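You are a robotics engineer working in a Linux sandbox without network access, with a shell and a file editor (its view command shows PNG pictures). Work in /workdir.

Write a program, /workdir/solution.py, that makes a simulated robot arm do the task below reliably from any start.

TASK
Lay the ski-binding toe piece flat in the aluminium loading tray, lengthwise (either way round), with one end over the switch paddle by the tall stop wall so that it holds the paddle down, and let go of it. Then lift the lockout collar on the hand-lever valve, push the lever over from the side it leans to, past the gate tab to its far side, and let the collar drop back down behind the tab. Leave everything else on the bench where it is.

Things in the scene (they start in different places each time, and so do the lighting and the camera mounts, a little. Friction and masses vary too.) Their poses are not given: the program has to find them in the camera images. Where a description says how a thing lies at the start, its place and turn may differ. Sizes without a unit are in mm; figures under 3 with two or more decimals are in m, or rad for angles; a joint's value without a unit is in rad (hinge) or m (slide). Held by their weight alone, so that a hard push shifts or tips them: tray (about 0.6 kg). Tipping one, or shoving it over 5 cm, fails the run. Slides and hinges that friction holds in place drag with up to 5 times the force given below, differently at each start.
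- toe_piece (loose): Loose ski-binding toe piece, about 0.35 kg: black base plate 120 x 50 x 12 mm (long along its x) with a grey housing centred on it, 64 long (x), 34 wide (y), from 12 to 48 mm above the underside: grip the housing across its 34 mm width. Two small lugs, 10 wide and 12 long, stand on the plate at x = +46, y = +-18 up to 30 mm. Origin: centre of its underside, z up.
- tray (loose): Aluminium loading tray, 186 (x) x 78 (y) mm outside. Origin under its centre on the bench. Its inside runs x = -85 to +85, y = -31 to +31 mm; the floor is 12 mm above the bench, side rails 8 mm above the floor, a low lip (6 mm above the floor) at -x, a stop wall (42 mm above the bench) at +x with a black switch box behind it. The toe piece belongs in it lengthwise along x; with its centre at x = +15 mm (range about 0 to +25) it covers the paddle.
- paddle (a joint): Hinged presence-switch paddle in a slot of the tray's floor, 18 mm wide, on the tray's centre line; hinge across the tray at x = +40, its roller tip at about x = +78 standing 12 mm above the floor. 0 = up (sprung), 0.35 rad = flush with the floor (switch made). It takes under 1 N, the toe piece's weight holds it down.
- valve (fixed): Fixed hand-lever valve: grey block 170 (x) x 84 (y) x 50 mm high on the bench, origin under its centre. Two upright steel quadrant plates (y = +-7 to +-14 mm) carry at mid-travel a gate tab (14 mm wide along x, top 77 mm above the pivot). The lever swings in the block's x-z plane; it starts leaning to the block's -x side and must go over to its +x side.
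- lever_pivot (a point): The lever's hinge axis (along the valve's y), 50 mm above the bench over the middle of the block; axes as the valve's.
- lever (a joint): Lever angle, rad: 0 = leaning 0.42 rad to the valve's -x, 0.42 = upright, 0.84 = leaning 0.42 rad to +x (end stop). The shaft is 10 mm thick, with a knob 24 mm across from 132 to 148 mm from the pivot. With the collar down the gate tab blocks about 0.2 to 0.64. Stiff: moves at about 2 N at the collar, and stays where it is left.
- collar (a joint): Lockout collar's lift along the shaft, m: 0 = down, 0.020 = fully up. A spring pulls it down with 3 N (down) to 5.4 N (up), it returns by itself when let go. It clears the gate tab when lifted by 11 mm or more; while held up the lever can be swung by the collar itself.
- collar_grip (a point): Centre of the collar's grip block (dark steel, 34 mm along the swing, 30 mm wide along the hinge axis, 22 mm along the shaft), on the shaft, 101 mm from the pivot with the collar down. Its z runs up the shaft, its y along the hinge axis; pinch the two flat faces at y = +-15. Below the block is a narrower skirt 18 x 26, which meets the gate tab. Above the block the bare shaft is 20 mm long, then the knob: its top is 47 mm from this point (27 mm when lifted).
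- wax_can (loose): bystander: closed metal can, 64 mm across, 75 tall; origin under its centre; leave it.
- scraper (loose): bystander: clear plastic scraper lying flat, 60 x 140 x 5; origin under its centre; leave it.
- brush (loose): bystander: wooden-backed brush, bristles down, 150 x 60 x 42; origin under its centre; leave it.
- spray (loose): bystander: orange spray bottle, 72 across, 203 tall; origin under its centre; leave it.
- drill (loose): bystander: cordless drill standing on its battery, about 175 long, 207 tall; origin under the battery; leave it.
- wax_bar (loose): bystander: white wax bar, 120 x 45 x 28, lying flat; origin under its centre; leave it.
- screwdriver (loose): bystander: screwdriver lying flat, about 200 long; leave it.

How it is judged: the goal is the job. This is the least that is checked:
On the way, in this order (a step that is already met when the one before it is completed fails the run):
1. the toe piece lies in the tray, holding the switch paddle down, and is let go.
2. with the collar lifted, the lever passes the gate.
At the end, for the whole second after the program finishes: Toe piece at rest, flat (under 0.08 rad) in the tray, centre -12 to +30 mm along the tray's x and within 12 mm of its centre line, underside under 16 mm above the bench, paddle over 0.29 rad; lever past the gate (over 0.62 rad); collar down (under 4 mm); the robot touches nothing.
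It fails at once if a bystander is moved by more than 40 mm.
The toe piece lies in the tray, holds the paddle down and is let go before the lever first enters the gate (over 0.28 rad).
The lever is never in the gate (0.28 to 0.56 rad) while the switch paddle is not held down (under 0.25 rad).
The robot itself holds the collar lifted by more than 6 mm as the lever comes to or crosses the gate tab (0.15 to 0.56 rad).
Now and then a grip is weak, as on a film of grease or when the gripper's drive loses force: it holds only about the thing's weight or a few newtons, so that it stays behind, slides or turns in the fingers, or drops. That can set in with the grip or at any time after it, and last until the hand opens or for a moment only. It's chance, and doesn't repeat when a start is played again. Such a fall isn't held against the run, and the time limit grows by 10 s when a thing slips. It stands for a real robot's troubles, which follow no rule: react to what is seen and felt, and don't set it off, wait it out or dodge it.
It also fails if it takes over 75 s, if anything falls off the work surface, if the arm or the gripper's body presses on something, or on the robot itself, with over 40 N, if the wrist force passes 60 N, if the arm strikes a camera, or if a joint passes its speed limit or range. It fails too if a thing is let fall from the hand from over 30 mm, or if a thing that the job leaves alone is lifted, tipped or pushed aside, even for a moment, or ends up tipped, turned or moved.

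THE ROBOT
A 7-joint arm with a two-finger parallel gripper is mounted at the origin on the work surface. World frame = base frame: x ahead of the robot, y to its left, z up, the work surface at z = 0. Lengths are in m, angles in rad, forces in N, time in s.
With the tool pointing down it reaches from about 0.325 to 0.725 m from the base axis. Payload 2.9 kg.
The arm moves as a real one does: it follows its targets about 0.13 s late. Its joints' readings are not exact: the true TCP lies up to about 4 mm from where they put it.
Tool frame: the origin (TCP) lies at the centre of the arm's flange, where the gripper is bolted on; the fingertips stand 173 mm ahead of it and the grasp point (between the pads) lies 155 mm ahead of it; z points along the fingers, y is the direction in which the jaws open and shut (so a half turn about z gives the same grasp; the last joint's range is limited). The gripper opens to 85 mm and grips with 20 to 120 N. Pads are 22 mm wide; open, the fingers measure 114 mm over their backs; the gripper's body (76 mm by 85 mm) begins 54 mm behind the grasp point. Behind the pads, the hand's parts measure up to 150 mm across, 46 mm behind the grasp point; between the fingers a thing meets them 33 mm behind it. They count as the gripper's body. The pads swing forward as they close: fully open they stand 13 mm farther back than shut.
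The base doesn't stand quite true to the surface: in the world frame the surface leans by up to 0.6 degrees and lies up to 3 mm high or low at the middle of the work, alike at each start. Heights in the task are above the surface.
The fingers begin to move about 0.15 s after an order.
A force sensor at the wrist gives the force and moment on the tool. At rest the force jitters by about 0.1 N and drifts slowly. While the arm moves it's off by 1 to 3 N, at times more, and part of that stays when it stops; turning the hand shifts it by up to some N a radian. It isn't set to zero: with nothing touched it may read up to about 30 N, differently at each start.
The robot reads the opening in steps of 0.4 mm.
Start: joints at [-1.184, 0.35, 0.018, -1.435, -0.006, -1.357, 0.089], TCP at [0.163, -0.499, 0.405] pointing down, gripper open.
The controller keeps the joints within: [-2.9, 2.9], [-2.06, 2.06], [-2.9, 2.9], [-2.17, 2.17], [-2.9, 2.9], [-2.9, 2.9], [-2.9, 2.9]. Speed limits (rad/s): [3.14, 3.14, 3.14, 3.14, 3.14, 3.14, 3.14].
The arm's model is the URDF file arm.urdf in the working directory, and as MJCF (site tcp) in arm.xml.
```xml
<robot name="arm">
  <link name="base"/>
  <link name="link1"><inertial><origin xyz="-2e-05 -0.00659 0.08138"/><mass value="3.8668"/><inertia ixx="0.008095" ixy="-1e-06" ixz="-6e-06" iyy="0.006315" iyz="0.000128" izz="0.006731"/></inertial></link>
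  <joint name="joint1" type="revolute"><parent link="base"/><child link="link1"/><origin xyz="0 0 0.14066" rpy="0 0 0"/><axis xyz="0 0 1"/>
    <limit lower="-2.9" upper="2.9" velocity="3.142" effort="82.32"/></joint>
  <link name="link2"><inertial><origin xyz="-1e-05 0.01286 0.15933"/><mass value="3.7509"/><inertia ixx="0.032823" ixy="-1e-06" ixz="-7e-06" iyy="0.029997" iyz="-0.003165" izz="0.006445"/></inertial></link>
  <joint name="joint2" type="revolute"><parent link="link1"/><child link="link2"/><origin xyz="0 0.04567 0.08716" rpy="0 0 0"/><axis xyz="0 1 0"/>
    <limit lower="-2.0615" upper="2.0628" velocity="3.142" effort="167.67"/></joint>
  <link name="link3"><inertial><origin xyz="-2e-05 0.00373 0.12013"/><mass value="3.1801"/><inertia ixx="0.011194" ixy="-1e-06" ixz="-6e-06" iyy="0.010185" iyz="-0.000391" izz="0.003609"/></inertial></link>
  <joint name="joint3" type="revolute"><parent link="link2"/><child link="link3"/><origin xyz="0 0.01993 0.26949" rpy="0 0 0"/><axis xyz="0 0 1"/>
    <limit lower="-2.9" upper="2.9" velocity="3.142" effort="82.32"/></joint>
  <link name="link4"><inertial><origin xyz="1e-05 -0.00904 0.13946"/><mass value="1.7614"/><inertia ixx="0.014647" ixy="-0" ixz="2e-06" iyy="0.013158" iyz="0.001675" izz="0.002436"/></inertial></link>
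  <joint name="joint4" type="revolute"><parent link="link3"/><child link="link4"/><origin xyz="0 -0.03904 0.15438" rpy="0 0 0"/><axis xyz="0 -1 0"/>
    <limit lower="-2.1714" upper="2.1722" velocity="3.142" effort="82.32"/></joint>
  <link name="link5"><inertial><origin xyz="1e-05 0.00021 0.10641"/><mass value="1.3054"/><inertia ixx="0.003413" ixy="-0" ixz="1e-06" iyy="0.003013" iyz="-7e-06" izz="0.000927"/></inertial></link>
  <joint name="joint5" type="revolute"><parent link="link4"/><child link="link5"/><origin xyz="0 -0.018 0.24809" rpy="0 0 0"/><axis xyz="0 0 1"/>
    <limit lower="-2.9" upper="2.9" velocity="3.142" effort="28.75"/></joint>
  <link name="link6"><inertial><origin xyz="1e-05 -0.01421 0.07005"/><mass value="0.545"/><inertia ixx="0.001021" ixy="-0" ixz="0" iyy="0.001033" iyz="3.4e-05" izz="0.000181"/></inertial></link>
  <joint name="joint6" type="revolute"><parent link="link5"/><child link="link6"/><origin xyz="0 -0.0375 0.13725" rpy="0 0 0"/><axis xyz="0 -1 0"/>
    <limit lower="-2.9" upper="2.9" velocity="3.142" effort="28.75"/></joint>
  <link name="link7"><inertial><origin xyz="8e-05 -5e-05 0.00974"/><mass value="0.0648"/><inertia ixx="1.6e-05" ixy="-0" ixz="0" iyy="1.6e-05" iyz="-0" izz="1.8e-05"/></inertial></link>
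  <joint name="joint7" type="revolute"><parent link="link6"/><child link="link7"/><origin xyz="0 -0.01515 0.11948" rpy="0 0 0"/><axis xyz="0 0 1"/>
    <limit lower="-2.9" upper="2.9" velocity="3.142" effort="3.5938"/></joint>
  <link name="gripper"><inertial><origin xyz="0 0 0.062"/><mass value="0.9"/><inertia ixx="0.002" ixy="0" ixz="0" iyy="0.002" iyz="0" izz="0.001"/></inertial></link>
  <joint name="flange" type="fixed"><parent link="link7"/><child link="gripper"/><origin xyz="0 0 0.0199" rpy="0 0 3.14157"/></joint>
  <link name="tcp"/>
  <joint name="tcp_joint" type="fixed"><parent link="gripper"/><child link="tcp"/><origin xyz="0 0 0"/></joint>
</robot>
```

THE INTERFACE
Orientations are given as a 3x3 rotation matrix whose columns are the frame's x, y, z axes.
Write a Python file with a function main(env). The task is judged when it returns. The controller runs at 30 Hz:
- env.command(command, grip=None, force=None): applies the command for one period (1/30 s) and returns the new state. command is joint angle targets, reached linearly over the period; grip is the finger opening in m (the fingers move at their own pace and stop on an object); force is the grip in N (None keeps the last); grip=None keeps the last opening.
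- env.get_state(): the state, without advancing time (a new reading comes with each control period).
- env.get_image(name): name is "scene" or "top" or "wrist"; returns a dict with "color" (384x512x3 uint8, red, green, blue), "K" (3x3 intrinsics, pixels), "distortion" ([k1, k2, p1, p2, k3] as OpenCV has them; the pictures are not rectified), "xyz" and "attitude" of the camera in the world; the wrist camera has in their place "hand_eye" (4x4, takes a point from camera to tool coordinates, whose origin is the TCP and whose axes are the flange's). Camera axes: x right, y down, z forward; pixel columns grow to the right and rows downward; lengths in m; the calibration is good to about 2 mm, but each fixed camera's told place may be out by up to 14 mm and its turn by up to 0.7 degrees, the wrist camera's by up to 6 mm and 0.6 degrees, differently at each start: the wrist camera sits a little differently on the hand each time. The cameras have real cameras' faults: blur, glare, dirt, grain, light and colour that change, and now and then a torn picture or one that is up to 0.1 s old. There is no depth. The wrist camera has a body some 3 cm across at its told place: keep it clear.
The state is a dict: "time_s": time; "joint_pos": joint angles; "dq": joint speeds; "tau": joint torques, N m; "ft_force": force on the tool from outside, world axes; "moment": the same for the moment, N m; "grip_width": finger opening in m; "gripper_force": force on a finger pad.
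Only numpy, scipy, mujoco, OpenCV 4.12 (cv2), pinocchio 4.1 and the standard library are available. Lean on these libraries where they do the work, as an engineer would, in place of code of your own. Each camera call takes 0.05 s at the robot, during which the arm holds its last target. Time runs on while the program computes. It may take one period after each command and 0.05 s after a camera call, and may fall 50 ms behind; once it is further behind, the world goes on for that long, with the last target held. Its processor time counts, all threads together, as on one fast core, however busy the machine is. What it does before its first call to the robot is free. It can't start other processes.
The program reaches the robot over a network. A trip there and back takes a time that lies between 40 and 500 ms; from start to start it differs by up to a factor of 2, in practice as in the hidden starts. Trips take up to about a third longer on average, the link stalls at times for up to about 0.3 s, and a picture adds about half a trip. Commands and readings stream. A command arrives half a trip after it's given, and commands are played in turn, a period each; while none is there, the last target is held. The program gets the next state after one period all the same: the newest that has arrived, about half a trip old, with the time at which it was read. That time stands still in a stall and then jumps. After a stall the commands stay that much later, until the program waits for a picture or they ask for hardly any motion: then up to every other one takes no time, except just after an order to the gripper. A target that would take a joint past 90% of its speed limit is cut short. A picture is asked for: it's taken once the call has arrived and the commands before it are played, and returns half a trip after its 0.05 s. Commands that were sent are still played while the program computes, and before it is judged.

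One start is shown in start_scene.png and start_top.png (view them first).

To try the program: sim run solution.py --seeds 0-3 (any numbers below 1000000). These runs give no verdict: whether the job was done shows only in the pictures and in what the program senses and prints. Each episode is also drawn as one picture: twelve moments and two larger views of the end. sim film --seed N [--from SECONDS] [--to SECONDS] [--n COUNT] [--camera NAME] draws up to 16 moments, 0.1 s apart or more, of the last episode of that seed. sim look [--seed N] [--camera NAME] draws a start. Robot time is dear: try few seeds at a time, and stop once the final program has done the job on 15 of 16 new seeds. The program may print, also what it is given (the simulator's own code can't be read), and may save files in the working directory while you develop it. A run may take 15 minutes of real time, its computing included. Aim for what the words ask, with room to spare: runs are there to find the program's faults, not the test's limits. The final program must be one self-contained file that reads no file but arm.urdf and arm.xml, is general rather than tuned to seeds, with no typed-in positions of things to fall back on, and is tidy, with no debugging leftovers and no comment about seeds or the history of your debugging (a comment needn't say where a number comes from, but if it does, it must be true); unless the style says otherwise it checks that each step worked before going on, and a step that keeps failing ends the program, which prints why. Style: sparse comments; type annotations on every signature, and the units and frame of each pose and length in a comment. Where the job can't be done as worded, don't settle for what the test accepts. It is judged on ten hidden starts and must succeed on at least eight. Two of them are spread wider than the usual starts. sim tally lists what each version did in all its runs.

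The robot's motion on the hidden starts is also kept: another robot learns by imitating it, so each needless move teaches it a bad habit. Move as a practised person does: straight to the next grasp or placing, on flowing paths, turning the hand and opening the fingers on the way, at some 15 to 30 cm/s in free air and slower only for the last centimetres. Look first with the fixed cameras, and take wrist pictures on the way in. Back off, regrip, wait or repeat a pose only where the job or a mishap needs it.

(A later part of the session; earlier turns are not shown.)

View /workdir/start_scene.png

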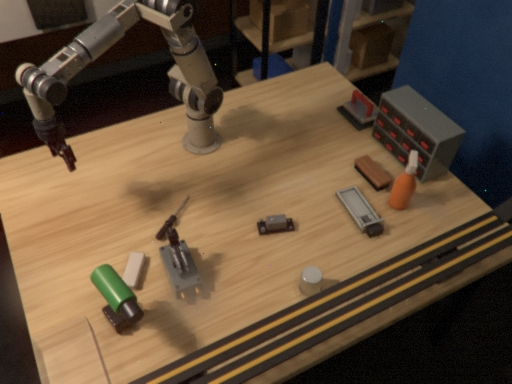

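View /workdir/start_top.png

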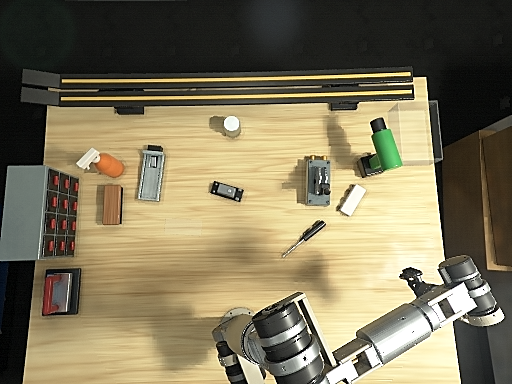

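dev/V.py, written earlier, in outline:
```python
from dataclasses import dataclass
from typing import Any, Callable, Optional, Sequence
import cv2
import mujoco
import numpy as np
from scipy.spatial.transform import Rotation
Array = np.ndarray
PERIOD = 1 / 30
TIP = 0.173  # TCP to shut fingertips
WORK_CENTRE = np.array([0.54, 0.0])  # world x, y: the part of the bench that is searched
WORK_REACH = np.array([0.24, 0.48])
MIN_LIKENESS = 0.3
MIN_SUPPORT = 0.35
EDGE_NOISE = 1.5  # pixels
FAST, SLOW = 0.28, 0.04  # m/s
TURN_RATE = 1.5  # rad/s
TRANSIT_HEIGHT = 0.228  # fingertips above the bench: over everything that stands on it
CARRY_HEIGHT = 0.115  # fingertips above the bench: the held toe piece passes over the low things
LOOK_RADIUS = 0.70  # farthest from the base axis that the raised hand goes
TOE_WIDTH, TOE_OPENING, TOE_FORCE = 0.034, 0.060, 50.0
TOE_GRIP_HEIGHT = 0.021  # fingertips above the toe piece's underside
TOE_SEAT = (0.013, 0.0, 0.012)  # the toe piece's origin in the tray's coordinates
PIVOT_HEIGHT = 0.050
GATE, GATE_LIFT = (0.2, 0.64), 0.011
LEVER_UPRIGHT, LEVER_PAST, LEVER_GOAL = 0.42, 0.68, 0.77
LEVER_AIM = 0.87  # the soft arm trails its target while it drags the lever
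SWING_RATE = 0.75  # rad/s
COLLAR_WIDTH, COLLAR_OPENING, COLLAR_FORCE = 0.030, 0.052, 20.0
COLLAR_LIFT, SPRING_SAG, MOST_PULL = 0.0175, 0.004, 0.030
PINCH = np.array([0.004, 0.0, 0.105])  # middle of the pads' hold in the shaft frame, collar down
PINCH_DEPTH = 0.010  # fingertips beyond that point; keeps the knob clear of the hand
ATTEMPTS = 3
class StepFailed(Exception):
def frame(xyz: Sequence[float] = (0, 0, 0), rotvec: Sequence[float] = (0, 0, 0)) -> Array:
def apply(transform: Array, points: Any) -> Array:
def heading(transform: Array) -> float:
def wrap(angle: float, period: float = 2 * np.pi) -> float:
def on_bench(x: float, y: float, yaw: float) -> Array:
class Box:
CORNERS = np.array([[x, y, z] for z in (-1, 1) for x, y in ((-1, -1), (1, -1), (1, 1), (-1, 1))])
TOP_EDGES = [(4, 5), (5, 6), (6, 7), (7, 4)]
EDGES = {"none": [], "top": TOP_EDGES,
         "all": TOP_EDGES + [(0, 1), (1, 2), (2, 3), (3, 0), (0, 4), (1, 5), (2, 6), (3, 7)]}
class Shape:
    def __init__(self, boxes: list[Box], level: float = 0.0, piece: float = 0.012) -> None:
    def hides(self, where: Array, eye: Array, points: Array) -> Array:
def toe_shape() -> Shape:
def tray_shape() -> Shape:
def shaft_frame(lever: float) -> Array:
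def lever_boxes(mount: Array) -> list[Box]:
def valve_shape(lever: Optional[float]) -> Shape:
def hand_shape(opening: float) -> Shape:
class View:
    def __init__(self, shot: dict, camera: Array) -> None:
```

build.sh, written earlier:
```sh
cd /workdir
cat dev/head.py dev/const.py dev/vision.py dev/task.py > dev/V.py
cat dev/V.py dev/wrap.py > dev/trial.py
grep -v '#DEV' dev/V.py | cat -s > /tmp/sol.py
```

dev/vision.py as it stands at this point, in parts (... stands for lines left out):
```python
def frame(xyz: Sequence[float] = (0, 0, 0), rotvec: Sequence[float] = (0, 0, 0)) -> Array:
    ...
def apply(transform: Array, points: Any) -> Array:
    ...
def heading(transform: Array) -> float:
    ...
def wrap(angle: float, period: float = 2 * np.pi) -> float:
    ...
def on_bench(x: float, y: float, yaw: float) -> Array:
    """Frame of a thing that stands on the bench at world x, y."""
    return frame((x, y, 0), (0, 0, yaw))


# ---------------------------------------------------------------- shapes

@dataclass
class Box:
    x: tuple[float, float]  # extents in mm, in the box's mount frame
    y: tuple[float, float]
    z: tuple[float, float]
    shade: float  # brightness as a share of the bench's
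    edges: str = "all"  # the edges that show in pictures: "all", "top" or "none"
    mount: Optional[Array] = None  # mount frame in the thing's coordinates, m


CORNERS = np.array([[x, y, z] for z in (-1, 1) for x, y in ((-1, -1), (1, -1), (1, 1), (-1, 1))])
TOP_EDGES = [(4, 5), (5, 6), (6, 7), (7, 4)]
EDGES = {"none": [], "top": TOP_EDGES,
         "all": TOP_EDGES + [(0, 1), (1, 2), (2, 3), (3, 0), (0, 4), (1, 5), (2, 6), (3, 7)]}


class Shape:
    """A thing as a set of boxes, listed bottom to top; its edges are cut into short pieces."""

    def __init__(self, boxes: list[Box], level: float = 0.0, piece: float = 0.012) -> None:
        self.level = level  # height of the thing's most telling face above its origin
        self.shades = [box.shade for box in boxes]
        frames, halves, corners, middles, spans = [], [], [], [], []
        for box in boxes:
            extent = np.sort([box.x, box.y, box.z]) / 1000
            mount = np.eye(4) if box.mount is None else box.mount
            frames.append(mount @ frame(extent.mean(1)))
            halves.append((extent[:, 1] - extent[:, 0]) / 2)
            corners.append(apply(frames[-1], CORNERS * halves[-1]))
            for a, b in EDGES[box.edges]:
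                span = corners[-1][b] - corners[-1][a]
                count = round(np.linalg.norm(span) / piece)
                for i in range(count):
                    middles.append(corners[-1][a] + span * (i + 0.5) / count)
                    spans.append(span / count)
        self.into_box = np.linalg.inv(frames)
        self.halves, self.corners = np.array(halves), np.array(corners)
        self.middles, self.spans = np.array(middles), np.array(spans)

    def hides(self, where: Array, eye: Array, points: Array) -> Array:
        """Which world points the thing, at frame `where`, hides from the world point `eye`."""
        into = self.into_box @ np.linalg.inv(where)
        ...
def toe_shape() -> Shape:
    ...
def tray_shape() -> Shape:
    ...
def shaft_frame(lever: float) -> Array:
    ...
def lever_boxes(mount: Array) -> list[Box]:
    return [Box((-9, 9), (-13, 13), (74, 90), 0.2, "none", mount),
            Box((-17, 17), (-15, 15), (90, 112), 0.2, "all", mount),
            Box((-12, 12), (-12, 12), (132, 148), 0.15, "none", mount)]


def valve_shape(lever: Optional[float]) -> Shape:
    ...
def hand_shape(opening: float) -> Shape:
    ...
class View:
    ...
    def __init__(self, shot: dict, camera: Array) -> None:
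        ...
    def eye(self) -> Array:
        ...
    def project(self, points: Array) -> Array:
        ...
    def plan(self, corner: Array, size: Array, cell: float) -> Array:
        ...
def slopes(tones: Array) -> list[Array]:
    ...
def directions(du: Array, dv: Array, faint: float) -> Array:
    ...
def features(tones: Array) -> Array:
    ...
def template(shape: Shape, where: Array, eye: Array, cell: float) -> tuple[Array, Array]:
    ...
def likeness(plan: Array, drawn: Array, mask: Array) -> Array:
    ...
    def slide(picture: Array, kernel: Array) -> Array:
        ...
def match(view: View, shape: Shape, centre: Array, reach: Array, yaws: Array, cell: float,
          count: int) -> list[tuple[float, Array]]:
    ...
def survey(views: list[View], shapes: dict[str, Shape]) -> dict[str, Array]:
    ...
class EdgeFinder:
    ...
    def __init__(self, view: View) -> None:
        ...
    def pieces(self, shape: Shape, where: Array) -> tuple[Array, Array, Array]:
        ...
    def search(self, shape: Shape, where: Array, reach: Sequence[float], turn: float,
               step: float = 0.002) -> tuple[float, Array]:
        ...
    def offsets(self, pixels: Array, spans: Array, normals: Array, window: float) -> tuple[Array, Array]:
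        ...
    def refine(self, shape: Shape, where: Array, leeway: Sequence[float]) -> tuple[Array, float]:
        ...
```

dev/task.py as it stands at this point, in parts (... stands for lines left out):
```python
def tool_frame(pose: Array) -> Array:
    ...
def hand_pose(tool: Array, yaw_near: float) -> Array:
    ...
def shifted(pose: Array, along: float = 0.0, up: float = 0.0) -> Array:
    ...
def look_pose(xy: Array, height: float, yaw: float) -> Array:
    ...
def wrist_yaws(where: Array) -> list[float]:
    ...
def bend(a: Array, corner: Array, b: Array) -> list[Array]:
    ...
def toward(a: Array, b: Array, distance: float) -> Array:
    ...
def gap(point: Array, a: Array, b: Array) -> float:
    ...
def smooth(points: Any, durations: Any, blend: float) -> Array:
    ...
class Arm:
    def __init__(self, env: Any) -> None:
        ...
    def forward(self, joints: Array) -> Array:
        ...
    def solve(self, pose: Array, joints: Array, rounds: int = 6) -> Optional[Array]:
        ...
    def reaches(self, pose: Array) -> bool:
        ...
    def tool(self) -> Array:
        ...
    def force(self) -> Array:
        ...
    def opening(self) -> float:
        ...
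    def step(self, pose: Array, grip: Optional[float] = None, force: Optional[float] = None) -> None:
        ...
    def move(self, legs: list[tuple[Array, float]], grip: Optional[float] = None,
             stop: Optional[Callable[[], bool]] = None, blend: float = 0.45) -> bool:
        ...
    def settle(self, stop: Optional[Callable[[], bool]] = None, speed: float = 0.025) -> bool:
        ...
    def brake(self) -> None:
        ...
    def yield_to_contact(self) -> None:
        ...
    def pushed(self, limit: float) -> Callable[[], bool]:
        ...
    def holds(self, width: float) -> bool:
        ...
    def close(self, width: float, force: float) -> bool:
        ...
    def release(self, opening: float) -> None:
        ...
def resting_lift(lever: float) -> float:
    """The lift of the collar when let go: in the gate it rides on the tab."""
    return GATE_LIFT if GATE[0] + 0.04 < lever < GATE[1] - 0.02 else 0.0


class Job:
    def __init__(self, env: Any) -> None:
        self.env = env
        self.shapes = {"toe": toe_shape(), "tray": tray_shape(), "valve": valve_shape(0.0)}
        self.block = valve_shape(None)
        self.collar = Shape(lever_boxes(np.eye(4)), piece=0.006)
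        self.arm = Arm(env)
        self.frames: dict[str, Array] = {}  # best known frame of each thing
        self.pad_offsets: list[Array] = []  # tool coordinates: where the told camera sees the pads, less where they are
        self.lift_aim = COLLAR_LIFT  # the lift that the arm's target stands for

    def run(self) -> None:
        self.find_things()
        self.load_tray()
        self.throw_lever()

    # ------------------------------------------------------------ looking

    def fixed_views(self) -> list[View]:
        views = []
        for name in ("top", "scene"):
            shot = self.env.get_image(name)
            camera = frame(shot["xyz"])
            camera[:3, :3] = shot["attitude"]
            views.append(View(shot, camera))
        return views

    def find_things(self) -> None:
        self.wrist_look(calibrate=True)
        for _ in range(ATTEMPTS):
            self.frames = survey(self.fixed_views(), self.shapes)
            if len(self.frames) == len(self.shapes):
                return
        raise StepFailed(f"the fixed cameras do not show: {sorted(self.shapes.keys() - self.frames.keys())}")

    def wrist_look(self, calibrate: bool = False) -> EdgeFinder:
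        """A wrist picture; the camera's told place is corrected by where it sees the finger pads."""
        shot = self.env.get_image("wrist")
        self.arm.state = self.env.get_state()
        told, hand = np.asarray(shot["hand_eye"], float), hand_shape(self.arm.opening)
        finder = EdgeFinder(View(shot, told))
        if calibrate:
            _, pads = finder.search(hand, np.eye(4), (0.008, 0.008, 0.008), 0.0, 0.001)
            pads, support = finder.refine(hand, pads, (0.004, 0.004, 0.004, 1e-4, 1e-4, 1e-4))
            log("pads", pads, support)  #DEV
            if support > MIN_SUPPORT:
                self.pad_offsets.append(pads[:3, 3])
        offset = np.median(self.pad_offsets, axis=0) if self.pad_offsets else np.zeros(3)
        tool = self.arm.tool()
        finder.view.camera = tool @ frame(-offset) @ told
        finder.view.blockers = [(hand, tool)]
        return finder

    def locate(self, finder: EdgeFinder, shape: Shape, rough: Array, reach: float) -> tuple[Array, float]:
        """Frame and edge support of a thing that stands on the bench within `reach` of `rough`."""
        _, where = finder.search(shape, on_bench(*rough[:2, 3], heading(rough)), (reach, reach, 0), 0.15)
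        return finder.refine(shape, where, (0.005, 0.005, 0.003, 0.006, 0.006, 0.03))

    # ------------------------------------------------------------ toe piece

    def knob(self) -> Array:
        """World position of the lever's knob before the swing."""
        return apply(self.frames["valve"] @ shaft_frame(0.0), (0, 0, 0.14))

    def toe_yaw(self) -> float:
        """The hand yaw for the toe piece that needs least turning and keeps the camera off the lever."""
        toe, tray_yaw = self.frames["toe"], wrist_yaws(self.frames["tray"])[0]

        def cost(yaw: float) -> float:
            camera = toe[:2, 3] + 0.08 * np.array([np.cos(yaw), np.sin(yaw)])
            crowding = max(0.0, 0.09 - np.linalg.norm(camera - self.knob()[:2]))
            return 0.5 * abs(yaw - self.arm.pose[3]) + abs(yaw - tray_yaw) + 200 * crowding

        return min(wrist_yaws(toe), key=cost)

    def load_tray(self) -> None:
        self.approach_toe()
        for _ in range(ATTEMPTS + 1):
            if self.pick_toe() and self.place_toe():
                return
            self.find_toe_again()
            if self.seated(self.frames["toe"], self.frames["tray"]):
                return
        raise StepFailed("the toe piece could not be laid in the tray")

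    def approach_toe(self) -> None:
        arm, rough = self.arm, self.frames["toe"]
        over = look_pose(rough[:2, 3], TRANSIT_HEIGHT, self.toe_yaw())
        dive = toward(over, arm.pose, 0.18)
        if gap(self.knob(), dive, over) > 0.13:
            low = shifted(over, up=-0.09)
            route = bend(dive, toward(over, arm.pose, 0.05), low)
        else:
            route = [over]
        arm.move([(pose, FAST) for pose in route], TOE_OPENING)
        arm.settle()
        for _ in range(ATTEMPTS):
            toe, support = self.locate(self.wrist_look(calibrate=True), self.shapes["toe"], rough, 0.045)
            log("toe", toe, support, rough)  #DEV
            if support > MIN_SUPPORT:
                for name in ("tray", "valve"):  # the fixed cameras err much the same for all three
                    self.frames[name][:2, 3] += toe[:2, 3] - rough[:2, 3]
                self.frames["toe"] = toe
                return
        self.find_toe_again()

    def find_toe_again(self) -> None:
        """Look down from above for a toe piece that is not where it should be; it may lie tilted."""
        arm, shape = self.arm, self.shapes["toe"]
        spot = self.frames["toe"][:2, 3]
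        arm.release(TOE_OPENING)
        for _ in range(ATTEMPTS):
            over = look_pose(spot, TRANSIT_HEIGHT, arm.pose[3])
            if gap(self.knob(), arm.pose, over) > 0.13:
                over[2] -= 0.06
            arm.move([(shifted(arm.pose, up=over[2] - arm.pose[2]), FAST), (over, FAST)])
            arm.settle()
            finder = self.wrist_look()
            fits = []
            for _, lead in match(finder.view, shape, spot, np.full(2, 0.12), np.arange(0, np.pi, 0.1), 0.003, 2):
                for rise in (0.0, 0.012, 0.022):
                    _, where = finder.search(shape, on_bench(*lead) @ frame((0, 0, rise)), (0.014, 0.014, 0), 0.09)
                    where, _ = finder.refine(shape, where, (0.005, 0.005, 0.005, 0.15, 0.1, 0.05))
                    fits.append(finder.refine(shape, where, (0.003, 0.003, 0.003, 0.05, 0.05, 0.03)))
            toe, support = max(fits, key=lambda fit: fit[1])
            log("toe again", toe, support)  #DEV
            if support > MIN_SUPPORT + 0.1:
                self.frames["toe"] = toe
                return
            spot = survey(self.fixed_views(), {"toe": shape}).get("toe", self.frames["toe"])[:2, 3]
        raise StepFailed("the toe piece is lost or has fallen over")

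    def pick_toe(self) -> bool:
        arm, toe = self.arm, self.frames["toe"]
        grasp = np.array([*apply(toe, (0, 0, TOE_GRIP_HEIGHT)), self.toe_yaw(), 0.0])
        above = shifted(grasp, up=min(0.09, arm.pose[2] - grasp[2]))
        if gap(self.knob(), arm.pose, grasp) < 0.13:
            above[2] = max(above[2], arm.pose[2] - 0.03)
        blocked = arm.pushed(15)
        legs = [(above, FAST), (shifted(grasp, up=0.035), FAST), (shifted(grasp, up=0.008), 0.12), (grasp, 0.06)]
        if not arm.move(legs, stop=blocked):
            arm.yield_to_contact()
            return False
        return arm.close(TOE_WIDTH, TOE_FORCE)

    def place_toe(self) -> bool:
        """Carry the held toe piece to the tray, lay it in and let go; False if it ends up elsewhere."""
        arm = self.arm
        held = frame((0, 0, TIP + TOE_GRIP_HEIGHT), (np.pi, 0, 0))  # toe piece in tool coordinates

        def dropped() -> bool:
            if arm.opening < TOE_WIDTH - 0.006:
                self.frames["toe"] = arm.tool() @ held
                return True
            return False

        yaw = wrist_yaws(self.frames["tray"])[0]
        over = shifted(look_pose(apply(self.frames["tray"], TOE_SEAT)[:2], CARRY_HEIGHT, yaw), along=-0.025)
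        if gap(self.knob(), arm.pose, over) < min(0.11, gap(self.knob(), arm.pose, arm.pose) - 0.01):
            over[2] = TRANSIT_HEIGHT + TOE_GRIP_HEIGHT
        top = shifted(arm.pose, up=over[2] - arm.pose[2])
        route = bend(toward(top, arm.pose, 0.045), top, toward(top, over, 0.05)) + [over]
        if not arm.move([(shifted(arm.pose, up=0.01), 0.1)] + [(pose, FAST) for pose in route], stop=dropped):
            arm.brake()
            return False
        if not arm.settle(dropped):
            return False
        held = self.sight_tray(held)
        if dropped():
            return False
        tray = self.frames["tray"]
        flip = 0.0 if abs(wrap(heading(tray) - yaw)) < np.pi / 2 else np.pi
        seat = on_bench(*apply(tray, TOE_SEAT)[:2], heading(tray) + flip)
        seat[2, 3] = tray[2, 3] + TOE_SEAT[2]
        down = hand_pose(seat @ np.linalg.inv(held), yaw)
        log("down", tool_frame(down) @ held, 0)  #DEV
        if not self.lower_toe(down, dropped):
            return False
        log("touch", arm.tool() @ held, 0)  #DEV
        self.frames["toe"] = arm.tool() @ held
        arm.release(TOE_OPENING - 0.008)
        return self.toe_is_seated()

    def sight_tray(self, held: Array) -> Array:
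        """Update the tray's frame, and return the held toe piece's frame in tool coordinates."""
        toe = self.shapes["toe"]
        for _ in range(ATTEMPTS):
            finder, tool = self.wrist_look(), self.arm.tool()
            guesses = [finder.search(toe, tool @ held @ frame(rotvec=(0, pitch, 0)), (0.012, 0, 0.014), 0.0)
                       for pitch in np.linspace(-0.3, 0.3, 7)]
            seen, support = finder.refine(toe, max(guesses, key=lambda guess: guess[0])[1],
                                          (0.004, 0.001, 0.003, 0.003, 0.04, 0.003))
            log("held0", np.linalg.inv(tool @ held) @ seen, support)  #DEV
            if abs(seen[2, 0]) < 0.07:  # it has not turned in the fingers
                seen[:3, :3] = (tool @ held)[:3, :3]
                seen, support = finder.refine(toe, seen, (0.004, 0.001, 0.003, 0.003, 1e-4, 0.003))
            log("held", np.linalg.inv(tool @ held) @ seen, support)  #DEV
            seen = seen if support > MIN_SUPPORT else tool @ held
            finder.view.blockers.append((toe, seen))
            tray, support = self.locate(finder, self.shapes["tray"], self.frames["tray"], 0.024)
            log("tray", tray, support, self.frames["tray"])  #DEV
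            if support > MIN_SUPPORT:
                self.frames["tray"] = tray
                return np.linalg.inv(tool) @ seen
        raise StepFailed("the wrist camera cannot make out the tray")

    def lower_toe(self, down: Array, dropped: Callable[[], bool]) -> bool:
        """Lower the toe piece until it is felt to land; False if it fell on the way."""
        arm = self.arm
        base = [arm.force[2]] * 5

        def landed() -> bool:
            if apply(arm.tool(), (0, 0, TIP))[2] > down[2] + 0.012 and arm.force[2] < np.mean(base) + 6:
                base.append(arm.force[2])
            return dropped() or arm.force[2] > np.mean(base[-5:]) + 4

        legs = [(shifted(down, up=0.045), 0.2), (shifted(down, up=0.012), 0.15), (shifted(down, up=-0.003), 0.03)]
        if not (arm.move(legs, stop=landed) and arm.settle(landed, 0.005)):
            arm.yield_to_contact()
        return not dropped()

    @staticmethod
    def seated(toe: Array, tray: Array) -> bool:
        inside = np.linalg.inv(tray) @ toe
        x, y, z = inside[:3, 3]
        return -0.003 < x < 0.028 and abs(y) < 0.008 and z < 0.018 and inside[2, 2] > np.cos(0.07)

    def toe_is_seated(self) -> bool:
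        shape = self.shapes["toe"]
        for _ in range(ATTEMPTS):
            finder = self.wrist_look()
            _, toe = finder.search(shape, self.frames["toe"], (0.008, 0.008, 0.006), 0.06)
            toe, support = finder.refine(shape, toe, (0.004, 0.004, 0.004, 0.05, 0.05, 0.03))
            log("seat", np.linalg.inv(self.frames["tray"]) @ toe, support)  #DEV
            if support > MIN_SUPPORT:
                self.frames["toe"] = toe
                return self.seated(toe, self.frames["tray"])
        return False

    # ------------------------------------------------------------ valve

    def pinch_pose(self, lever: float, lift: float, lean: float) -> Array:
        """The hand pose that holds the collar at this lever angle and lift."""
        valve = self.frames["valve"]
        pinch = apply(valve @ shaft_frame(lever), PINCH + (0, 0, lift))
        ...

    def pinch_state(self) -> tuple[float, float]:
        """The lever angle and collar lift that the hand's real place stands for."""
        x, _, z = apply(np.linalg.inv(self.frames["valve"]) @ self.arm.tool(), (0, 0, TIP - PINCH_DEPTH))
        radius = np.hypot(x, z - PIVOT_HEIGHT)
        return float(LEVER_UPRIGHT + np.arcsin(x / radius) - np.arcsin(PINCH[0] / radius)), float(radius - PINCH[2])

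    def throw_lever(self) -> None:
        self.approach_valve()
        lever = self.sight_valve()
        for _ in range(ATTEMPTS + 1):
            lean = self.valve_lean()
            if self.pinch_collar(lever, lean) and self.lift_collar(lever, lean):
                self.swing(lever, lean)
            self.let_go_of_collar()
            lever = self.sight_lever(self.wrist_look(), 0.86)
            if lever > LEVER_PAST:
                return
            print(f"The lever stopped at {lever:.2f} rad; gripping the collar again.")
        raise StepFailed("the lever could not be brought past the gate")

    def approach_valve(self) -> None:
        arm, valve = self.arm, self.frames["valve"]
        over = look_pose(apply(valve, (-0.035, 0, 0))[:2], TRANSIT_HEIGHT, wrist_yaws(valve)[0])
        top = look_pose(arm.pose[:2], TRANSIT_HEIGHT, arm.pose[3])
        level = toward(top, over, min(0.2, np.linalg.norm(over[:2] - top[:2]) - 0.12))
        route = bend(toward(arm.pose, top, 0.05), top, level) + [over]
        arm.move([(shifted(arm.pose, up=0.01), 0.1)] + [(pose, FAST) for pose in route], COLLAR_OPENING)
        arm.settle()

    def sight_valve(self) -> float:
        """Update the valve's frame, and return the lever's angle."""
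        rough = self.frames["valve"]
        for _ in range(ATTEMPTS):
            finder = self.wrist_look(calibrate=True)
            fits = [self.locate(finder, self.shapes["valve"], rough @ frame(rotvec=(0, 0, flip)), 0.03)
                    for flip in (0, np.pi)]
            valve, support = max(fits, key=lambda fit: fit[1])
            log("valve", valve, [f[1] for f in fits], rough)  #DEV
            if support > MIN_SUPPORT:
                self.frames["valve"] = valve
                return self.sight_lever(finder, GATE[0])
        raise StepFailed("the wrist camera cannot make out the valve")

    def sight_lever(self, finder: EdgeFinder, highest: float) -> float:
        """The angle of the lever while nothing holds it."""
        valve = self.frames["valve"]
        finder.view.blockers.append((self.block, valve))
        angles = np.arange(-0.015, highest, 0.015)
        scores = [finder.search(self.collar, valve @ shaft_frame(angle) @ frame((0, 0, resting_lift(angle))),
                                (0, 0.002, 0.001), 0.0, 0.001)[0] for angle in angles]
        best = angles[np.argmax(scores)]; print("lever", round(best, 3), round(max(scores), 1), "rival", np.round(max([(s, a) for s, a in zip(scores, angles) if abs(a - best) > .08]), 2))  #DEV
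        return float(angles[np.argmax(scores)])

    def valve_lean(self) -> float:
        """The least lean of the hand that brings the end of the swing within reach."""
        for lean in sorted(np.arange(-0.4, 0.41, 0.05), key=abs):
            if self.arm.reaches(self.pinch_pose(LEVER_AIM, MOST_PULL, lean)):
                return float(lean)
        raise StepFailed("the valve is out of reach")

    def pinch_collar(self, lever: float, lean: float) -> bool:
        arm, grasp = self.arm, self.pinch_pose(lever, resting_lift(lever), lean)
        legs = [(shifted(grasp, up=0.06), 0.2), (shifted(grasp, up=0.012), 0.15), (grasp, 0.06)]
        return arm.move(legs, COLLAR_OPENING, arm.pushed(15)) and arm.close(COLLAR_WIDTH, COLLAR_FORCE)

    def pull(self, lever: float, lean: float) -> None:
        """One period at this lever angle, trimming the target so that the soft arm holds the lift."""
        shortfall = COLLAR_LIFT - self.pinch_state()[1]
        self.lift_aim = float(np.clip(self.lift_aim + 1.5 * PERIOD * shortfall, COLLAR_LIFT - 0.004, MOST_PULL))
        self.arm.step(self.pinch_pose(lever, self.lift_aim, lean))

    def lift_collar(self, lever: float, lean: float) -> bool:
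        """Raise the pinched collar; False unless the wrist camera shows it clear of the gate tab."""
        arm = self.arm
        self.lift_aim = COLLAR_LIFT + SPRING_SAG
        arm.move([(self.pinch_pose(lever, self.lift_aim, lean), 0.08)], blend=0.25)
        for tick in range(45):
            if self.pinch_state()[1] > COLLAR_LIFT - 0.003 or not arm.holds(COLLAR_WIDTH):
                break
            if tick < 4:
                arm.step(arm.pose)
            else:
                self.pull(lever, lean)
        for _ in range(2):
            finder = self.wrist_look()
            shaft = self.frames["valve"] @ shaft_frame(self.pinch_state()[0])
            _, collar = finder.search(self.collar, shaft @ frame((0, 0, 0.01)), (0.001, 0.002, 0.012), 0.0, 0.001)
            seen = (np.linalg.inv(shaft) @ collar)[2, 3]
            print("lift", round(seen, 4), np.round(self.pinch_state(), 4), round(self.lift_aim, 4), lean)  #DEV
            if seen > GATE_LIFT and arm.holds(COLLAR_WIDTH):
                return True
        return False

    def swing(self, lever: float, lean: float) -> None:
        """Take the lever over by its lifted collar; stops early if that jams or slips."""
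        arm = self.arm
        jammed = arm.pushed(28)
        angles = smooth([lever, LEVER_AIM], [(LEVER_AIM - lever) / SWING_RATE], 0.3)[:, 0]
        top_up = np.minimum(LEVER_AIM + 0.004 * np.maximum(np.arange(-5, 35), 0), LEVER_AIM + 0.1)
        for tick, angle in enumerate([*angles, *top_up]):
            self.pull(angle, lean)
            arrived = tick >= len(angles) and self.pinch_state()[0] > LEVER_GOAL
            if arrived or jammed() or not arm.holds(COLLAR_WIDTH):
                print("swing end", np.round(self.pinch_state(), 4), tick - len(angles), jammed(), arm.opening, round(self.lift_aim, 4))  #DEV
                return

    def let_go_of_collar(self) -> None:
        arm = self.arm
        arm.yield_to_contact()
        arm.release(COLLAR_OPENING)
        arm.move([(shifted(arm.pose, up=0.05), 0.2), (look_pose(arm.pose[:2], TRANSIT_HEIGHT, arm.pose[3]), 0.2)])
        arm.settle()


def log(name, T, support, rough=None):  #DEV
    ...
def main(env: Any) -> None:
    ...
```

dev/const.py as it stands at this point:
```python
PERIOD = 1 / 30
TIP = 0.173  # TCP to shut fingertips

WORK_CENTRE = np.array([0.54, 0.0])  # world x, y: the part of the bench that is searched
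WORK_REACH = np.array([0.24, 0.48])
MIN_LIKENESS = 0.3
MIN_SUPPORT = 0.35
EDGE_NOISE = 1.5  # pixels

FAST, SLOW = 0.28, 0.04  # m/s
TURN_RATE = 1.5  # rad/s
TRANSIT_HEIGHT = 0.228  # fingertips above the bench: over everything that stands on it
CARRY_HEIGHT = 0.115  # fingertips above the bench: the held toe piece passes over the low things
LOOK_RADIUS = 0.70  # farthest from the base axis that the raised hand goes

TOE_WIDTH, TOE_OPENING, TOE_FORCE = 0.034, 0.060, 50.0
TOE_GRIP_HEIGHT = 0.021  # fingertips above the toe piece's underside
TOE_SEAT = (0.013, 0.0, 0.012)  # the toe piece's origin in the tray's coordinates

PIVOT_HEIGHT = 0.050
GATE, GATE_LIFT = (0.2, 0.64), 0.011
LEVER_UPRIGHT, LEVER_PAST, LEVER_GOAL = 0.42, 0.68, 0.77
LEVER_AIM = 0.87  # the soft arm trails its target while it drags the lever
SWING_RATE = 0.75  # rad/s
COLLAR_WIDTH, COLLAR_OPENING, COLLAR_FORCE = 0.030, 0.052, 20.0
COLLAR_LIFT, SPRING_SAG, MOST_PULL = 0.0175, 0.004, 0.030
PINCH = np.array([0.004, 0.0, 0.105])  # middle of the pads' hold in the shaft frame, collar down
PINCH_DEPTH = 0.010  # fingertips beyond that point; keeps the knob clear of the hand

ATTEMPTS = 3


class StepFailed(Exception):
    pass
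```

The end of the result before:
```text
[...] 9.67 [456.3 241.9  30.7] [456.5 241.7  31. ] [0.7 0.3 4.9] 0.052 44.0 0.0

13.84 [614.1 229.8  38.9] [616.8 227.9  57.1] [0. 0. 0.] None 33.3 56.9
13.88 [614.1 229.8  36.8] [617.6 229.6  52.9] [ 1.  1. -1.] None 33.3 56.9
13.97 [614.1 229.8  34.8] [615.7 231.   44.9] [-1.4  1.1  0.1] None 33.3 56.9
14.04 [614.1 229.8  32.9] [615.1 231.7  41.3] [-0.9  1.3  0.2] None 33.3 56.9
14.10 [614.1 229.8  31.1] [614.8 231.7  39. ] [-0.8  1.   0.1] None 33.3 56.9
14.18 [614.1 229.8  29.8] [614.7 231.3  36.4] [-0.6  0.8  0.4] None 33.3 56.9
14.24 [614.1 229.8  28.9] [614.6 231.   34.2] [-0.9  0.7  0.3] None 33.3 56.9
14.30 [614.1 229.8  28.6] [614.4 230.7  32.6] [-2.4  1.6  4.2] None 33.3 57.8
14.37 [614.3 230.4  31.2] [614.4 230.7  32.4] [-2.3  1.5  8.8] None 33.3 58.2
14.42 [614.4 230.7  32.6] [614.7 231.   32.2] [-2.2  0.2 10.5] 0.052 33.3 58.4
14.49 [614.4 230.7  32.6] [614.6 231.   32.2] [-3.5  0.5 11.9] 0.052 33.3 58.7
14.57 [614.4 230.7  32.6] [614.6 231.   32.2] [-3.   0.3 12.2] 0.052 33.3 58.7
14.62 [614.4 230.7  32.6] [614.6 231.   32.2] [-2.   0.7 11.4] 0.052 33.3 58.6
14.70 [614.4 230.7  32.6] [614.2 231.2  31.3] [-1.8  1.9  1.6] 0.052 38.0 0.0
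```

```bash
cd /workdir; python - <<'E'
s=open('dev/vision.py').read()
s=s.replace('''"all", "top" or "none"''','''"all", "top", "none", or "rim" for a round top''')
s=s.replace('''EDGES = {"none": [], "top": TOP_EDGES,''','''EDGES = {"none": [], "rim": [], "top": TOP_EDGES,''')
s=s.replace('''                    spans.append(span / count)
''','''                    spans.append(span / count)
            if box.edges == "rim":
                ring = [(np.cos(a), np.sin(a), 1) for a in np.linspace(0, 2 * np.pi, 13)]
                ring = apply(frames[-1], ring * halves[-1])
                middles += list((ring[1:] + ring[:-1]) / 2)
                spans += list(np.diff(ring, axis=0))
                halves[-1] = halves[-1] * (0.75, 0.75, 1)
''')
s=s.replace('''Box((-12, 12), (-12, 12), (132, 148), 0.15, "none", mount)''','''Box((-12, 12), (-12, 12), (132, 147), 0.15, "rim", mount)''')
open('dev/vision.py','w').write(s)

s=open('dev/task.py').read()
s=s.replace('"valve": valve_shape(0.0)}','"valve": valve_shape(GATE[0] / 2)}')
s=s.replace("along=-0.025)","along=-0.012)")
a=s.index('    def sight_valve');b=s.index('    def valve_lean')
s=s[:a]+'''    def sight_valve(self) -> float:
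        """Update the valve's frame, and return the lever's angle."""
        for _ in range(ATTEMPTS):
            finder = self.wrist_look(calibrate=True)
            block, support = self.locate(finder, self.block, self.frames["valve"], 0.03)
            if support > MIN_SUPPORT:
                ways = [block, block @ frame(rotvec=(0, 0, np.pi))]  # only the lever tells its ends apart
                fits = [(*self.sight_lever(finder, way, 0.0, GATE[0]), way) for way in ways]
                _, lever, valve = max(fits, key=lambda fit: fit[0])
                valve, _ = finder.refine(valve_shape(lever), valve, (0.003, 0.003, 0.002, 0.006, 0.006, 0.02))
                log("valve", valve, [support, fits[0][0], fits[1][0], lever], self.frames["valve"])  #DEV
                self.frames["valve"] = valve
                return lever
        raise StepFailed("the wrist camera cannot make out the valve")

    def sight_lever(self, finder: EdgeFinder, valve: Array, low: float, high: float) -> tuple[float, float]:
        """The best (score, angle) between `low` and `high` for the lever while nothing holds it."""
        fits = []
        for angle in np.linspace(low, high, round((high - low) / 0.015) + 1):
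            collar = valve @ shaft_frame(angle) @ frame((0, 0, resting_lift(angle)))
            fits.append((finder.search(self.collar, collar, (0, 0.002, 0.001), 0.0, 0.001)[0], float(angle)))
        return max(fits)

'''+s[b:]
a=s.index('    def throw_lever');b=s.index('    def approach_valve')
s=s[:a]+'''    def throw_lever(self) -> None:
        self.approach_valve()
        lever = self.sight_valve()
        for _ in range(ATTEMPTS + 1):
            lean, free = self.valve_lean(), self.arm.force
            felt = self.pinch_collar(lever, lean) and self.lift_collar(lever, lean) and self.swing(lever, lean, free)
            self.let_go_of_collar()
            finder, valve = self.wrist_look(), self.frames["valve"]
            short, lever = self.sight_lever(finder, valve, 0.0, GATE[1])
            past, angle = self.sight_lever(finder, valve, GATE[1] + 0.015, LEVER_STOP)
            print("final", felt, np.round([past, angle, short, lever], 2))  #DEV
            if past > (0.75 if felt else 1.1) * short:
                return
            print(f"The lever stopped at {lever:.2f} rad; gripping the collar again.")
        raise StepFailed("the lever could not be brought past the gate")

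'''+s[b:]
a=s.index('    def pull(self');b=s.index('    def let_go_of_collar')
s=s[:a]+'''    def pull(self, lever: float, lean: float) -> None:
        """One period at this lever angle, trimming the target so that the soft arm holds the lift."""
        shortfall = COLLAR_LIFT - self.pinch_state()[1]
        self.lift_aim = float(np.clip(self.lift_aim + 1.5 * PERIOD * shortfall, COLLAR_LIFT - 0.004, MOST_PULL))
        self.arm.step(self.pinch_pose(lever, self.lift_aim, lean))

    def lift_collar(self, lever: float, lean: float) -> bool:
        """Raise the pinched collar; False unless the wrist camera shows that it came along."""
        arm = self.arm
        self.lift_aim = COLLAR_LIFT + SPRING_SAG
        arm.move([(self.pinch_pose(lever, self.lift_aim, lean), 0.08)], blend=0.25)
        for tick in range(60):
            if self.pinch_state()[1] > GATE_LIFT + 0.001 or not arm.holds(COLLAR_WIDTH):
                break
            if tick < 10:
                arm.step(arm.pose)
            else:
                self.pull(lever, lean)
        for _ in range(2):
            finder = self.wrist_look()
            angle, lift = self.pinch_state()
            shaft = self.frames["valve"] @ shaft_frame(angle)
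            _, collar = finder.search(self.grip_block, shaft @ frame((0, 0, 0.01)), (0.001, 0.002, 0.012), 0.0, 0.001)
            print("lift", round((np.linalg.inv(shaft) @ collar)[2, 3], 4), np.round(self.pinch_state(), 4), round(self.lift_aim, 4), round(lean, 2))  #DEV
            if (np.linalg.inv(shaft) @ collar)[2, 3] > max(lift - 0.007, 0.006) and arm.holds(COLLAR_WIDTH):
                return True
        return False

    def swing(self, lever: float, lean: float, free: Array) -> bool:
        """Take the lever over by its lifted collar; `free` is the wrist force with nothing touched."""
        arm = self.arm
        angles = smooth([lever, LEVER_AIM], [(LEVER_AIM - lever) / SWING_RATE], 0.35)[:, 0]
        top_up = LEVER_AIM + 0.004 * np.clip(np.arange(-5, 35), 0, 25)
        for tick, angle in enumerate([*angles, *top_up]):
            self.pull(angle, lean)
            load = arm.force - free
            if np.linalg.norm(load[:2]) > 25 or abs(load[2]) > 35 or not arm.holds(COLLAR_WIDTH):
                print("swing trouble", np.round(self.pinch_state(), 4), load, arm.opening)  #DEV
                return False
            if tick >= len(angles) and self.pinch_state()[0] > LEVER_GOAL:
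                print("swing end", np.round(self.pinch_state(), 4), tick - len(angles), round(self.lift_aim, 4))  #DEV
                return True
        return False

'''+s[b:]
s=s.replace('''        self.arm = Arm(env)
''','''        self.grip_block = Shape(lever_boxes(np.eye(4))[:2], piece=0.006)
        self.arm = Arm(env)
''')

a=s.index('    def load_tray');b=s.index('    def approach_toe')
s=s[:a]+'''    def load_tray(self) -> None:
        self.approach_toe()
        for _ in range(ATTEMPTS + 1):
            if self.pick_toe() and self.place_toe():
                return
            print("The toe piece is not where it should be; looking for it.")
            if self.toe_is_seated(self.find_toe_again()):
                return
        raise StepFailed("the toe piece could not be laid in the tray")

'''+s[b:]
s=s.replace('''    def find_toe_again(self) -> None:
        """Look down from above for a toe piece that is not where it should be; it may lie tilted."""''','''    def find_toe_again(self) -> EdgeFinder:
        """Look down from above for a stray toe piece, which may lie tilted; returns the picture that shows it."""''')
s=s.replace('''                self.frames["toe"] = toe
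                return
            spot =''','''                self.frames["toe"] = toe
                return finder
            spot =''')
s=s.replace('''        grasp = np.array([*apply(toe, (0, 0, TOE_GRIP_HEIGHT)), self.toe_yaw(), 0.0])
''','''        yaw = self.toe_yaw()
        lean = -np.arcsin(toe[:2, 2] @ (np.cos(yaw), np.sin(yaw)))
        grasp = np.array([*apply(toe, (0, 0, TOE_GRIP_HEIGHT)), yaw, lean if abs(lean) > 0.07 else 0.0])
''')
a=s.index('        held = self.sight_tray(held)');b=s.index('    def sight_tray')
s=s[:a]+'''        for _ in range(ATTEMPTS):
            held = self.sight_tray(held)
            if dropped():
                return False
            tray = self.frames["tray"]
            flip = 0.0 if abs(wrap(heading(tray) - yaw)) < np.pi / 2 else np.pi
            seat = frame(apply(tray, TOE_SEAT), (0, 0, heading(tray) + flip))
            down = hand_pose(seat @ np.linalg.inv(held), yaw)
            log("down", tool_frame(down) @ held, 0)  #DEV
            self.lower_toe(down, dropped)
            if dropped():
                return False
            self.frames["toe"] = arm.tool() @ held
            log("touch", arm.tool() @ held, 0)  #DEV
            if self.frames["toe"][2, 3] < seat[2, 3] + 0.0045:
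                arm.release(TOE_OPENING - 0.008)
                return any(self.toe_is_seated(self.wrist_look()) for _ in range(2))
            print("The toe piece landed too high; lifting it to look again.")
            if not (arm.move([(shifted(arm.pose, up=0.04), 0.15)], stop=dropped) and arm.settle(dropped)):
                return False
        raise StepFailed("the toe piece does not go down into the tray")

'''+s[b:]
s=s.replace('''            finder, tool = self.wrist_look(), self.arm.tool()
''','''            finder, tool = self.wrist_look(), self.arm.tool()
            if not self.arm.holds(TOE_WIDTH):
                return held
''')
s=s.replace('''        def dropped() -> bool:
            if arm.opening < TOE_WIDTH - 0.006:
                self.frames["toe"] = arm.tool() @ held
                return True
            return False
''','''        def dropped() -> bool:
            if arm.holds(TOE_WIDTH):
                self.frames["toe"] = arm.tool() @ held
            return not arm.holds(TOE_WIDTH)
''').replace('''            self.frames["toe"] = arm.tool() @ held
            log("touch"''','''            log("touch"''')
s=s.replace('''dropped: Callable[[], bool]) -> bool:
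        """Lower the toe piece until it is felt to land; False if it fell on the way."""''','''dropped: Callable[[], bool]) -> None:
        """Lower the toe piece until it is felt to land."""''').replace('''            arm.yield_to_contact()
        return not dropped()
''','''            arm.yield_to_contact()
''').replace("(shifted(down, up=0.045), 0.2), (shifted(down, up=0.012), 0.15), (shifted(down, up=-0.003), 0.03)]","(shifted(down, up=min(0.05, arm.pose[2] - down[2])), 0.18), (shifted(down, up=0.014), 0.12),\n                (shifted(down, up=-0.005), 0.035)]")
a=s.index('    @staticmethod\n    def seated');b=s.index('    # ------------------------------------------------------------ valve')
s=s[:a]+'''    def toe_is_seated(self, finder: EdgeFinder) -> bool:
        """Whether the picture shows the toe piece flat on the tray's floor, over the paddle."""
        shape, toe = self.shapes["toe"], self.frames["toe"]
        if np.linalg.norm(apply(self.frames["tray"], TOE_SEAT) - toe[:3, 3]) > 0.05:
            return False
        finder.view.blockers.append((shape, toe))
        tray, tray_support = self.locate(finder, self.shapes["tray"], self.frames["tray"], 0.016)
        finder.view.blockers.pop()
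        tray = tray if tray_support > MIN_SUPPORT else self.frames["tray"]
        flat = frame((*toe[:2, 3], tray[2, 3] + TOE_SEAT[2] - 0.002), (0, 0, heading(toe)))
        _, flat = finder.search(shape, flat, (0.008, 0.006, 0), 0.03)
        flat, support = finder.refine(shape, flat, (0.004, 0.004, 0.002, 0.01, 0.01, 0.02))
        propped = max(finder.refine(shape, flat @ frame((0, 0, 0.006), tilt), (0.004, 0.004, 0.002, 0.02, 0.02, 0.03))[1]
                      for tilt in ((0.17, 0, 0), (-0.17, 0, 0), (0, 0.2, 0), (0, -0.2, 0)))
        x, y, _ = (np.linalg.inv(tray) @ flat)[:3, 3]
        log("seat", np.linalg.inv(tray) @ flat, [support, propped, tray_support], np.linalg.inv(tray) @ self.frames["tray"] @ frame(TOE_SEAT))  #DEV
        swung = 0.06 * abs(np.sin(heading(flat) - heading(tray)))
        return bool(support > max(0.3, 0.85 * propped) and -0.002 < x < 0.028 and abs(y) + swung < 0.008)

'''+s[b:]
open('dev/task.py','w').write(s)
s=open('dev/const.py').read()
s=s.replace("LEVER_UPRIGHT, LEVER_PAST, LEVER_GOAL = 0.42, 0.68, 0.77","LEVER_UPRIGHT, LEVER_GOAL, LEVER_STOP = 0.42, 0.77, 0.84").replace("0.0175, 0.004, 0.030","0.016, 0.005, 0.030")
open('dev/const.py','w').write(s)
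E
sh dev/build.sh
cat > dev/replay.py <<'E'
# re-run the picture checks on recorded runs
import pickle,numpy as np,sys,glob,os
sys.path.insert(0,'dev')
import V as S
np.set_printoptions(suppress=True,linewidth=200)
class Env:
    def at(s,i): s.i=i
    def get_image(s,n): return s.shots[s.i][1]
    def get_state(s): return s.shots[s.i][2]
for f in (sorted(glob.glob('dev/runs/*.pkl'),key=os.path.getmtime) if len(sys.argv)<2 else [f'dev/runs/{a}.pkl' for a in sys.argv[1:]]):
    steps,shots,logs=pickle.load(open(f,'rb'));e=Env();e.shots=shots;e.at(0);J=S.Job(e);print('==',f)
    last={l[0]:l for l in logs}
    J.pad_offsets=[l[1][:3,3] for l in logs if l[0]=='pads']
    J.frames=dict(tray=last['tray'][1],toe=last['touch'][1],valve=last['valve'][4])
    e.at(last['seat'][3]);print(J.toe_is_seated(J.wrist_look()))
    e.at(last['valve'][3]);lv=J.sight_valve()
    e.at(len(shots)-1);fd=J.wrist_look();v=J.frames['valve'];print('final',np.round(J.sight_lever(fd,v,.655,.84),2),np.round(J.sight_lever(fd,v,0,.64),2))
E
python dev/replay.py
```

```text
== dev/runs/9.226.pkl
seat [13.4  1.1  9.3] [0.1 0.1 0. ] [0.56 0.48 0.61] moved [ 1.2 -0.2 -4.3] -0.1
True
pads [-3.2  3.9 -3.8] [ 0. -0.  0.] 0.69
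valve [ 499.4 -298.9   -5.2] [ 0.3  0.  -5.6] [ 0.8  26.09  2.96  0.05] moved [ 4.5  1.1 -5.2] 0.1
final [21.52  0.72] [8.53 0.64]
== dev/runs/8.398.pkl
seat [13.   0.7 10.6] [ 0.3 -0.1 -1.1] [0.56 0.42 0.52] moved [-0.4  0.1 -2.4] -0.0
True
pads [ 0.7  2.2 -4.1] [-0. -0.  0.] 0.71
valve [ 580.5 -306.3   -4.4] [  0.1  -0.1 -21.6] [ 0.82 29.65  6.8   0.15] moved [ 4.   1.6 -4.4] -0.9
final [13.72  0.81] [7.52 0.54]
== dev/runs/0.704.pkl
seat [12.9 -1.2 10.5] [ 0.  -0.1  0.5] [0.46 0.43 0.58] moved [-0.5 -0.6 -4.8] 0.7
True
pads [-4.3  2.6 -1.7] [-0. -0.  0.] 0.57
valve [ 627.7 -236.9   -5.8] [-0.2 -0.1  1.3] [ 0.83 29.65  6.09  0.09] moved [ 2.4  3.4 -5.8] 1.3
final [13.38  0.81] [5.42 0.54]
== dev/runs/2.794.pkl
seat [13.9  0.3  9.7] [-0.2  0.1 -1.3] [0.35 0.42 0.58] moved [ 0.7 -0.4 -3.3] -1.4
False
pads [-2.9 -2.4 -2.5] [-0. -0. -0.] 0.57
valve [618.8 215.4  -6.3] [ -0.2  -0.1 -24.5] [ 0.78 28.54  3.74  0.14] moved [-4.1  7.8 -6.3] -0.3
final [18.77  0.81] [10.23  0.55]
== dev/runs/20.903.pkl
seat [14.2  0.3 10. ] [ 0.1  0.  -0.2] [0.64 0.44 0.69] moved [-0.1  0.7 -1.7] 0.2
True
pads [1.1 2.  2.2] [-0. -0. -0.] 0.61
valve [ 606.4 -189.3   -6.2] [ 0.1 -0.   3.7] [ 0.78 24.91  3.59  0.12] moved [ 6.7  1.5 -6.2] -0.6
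final [19.85  0.81] [8.04 0.54]
```

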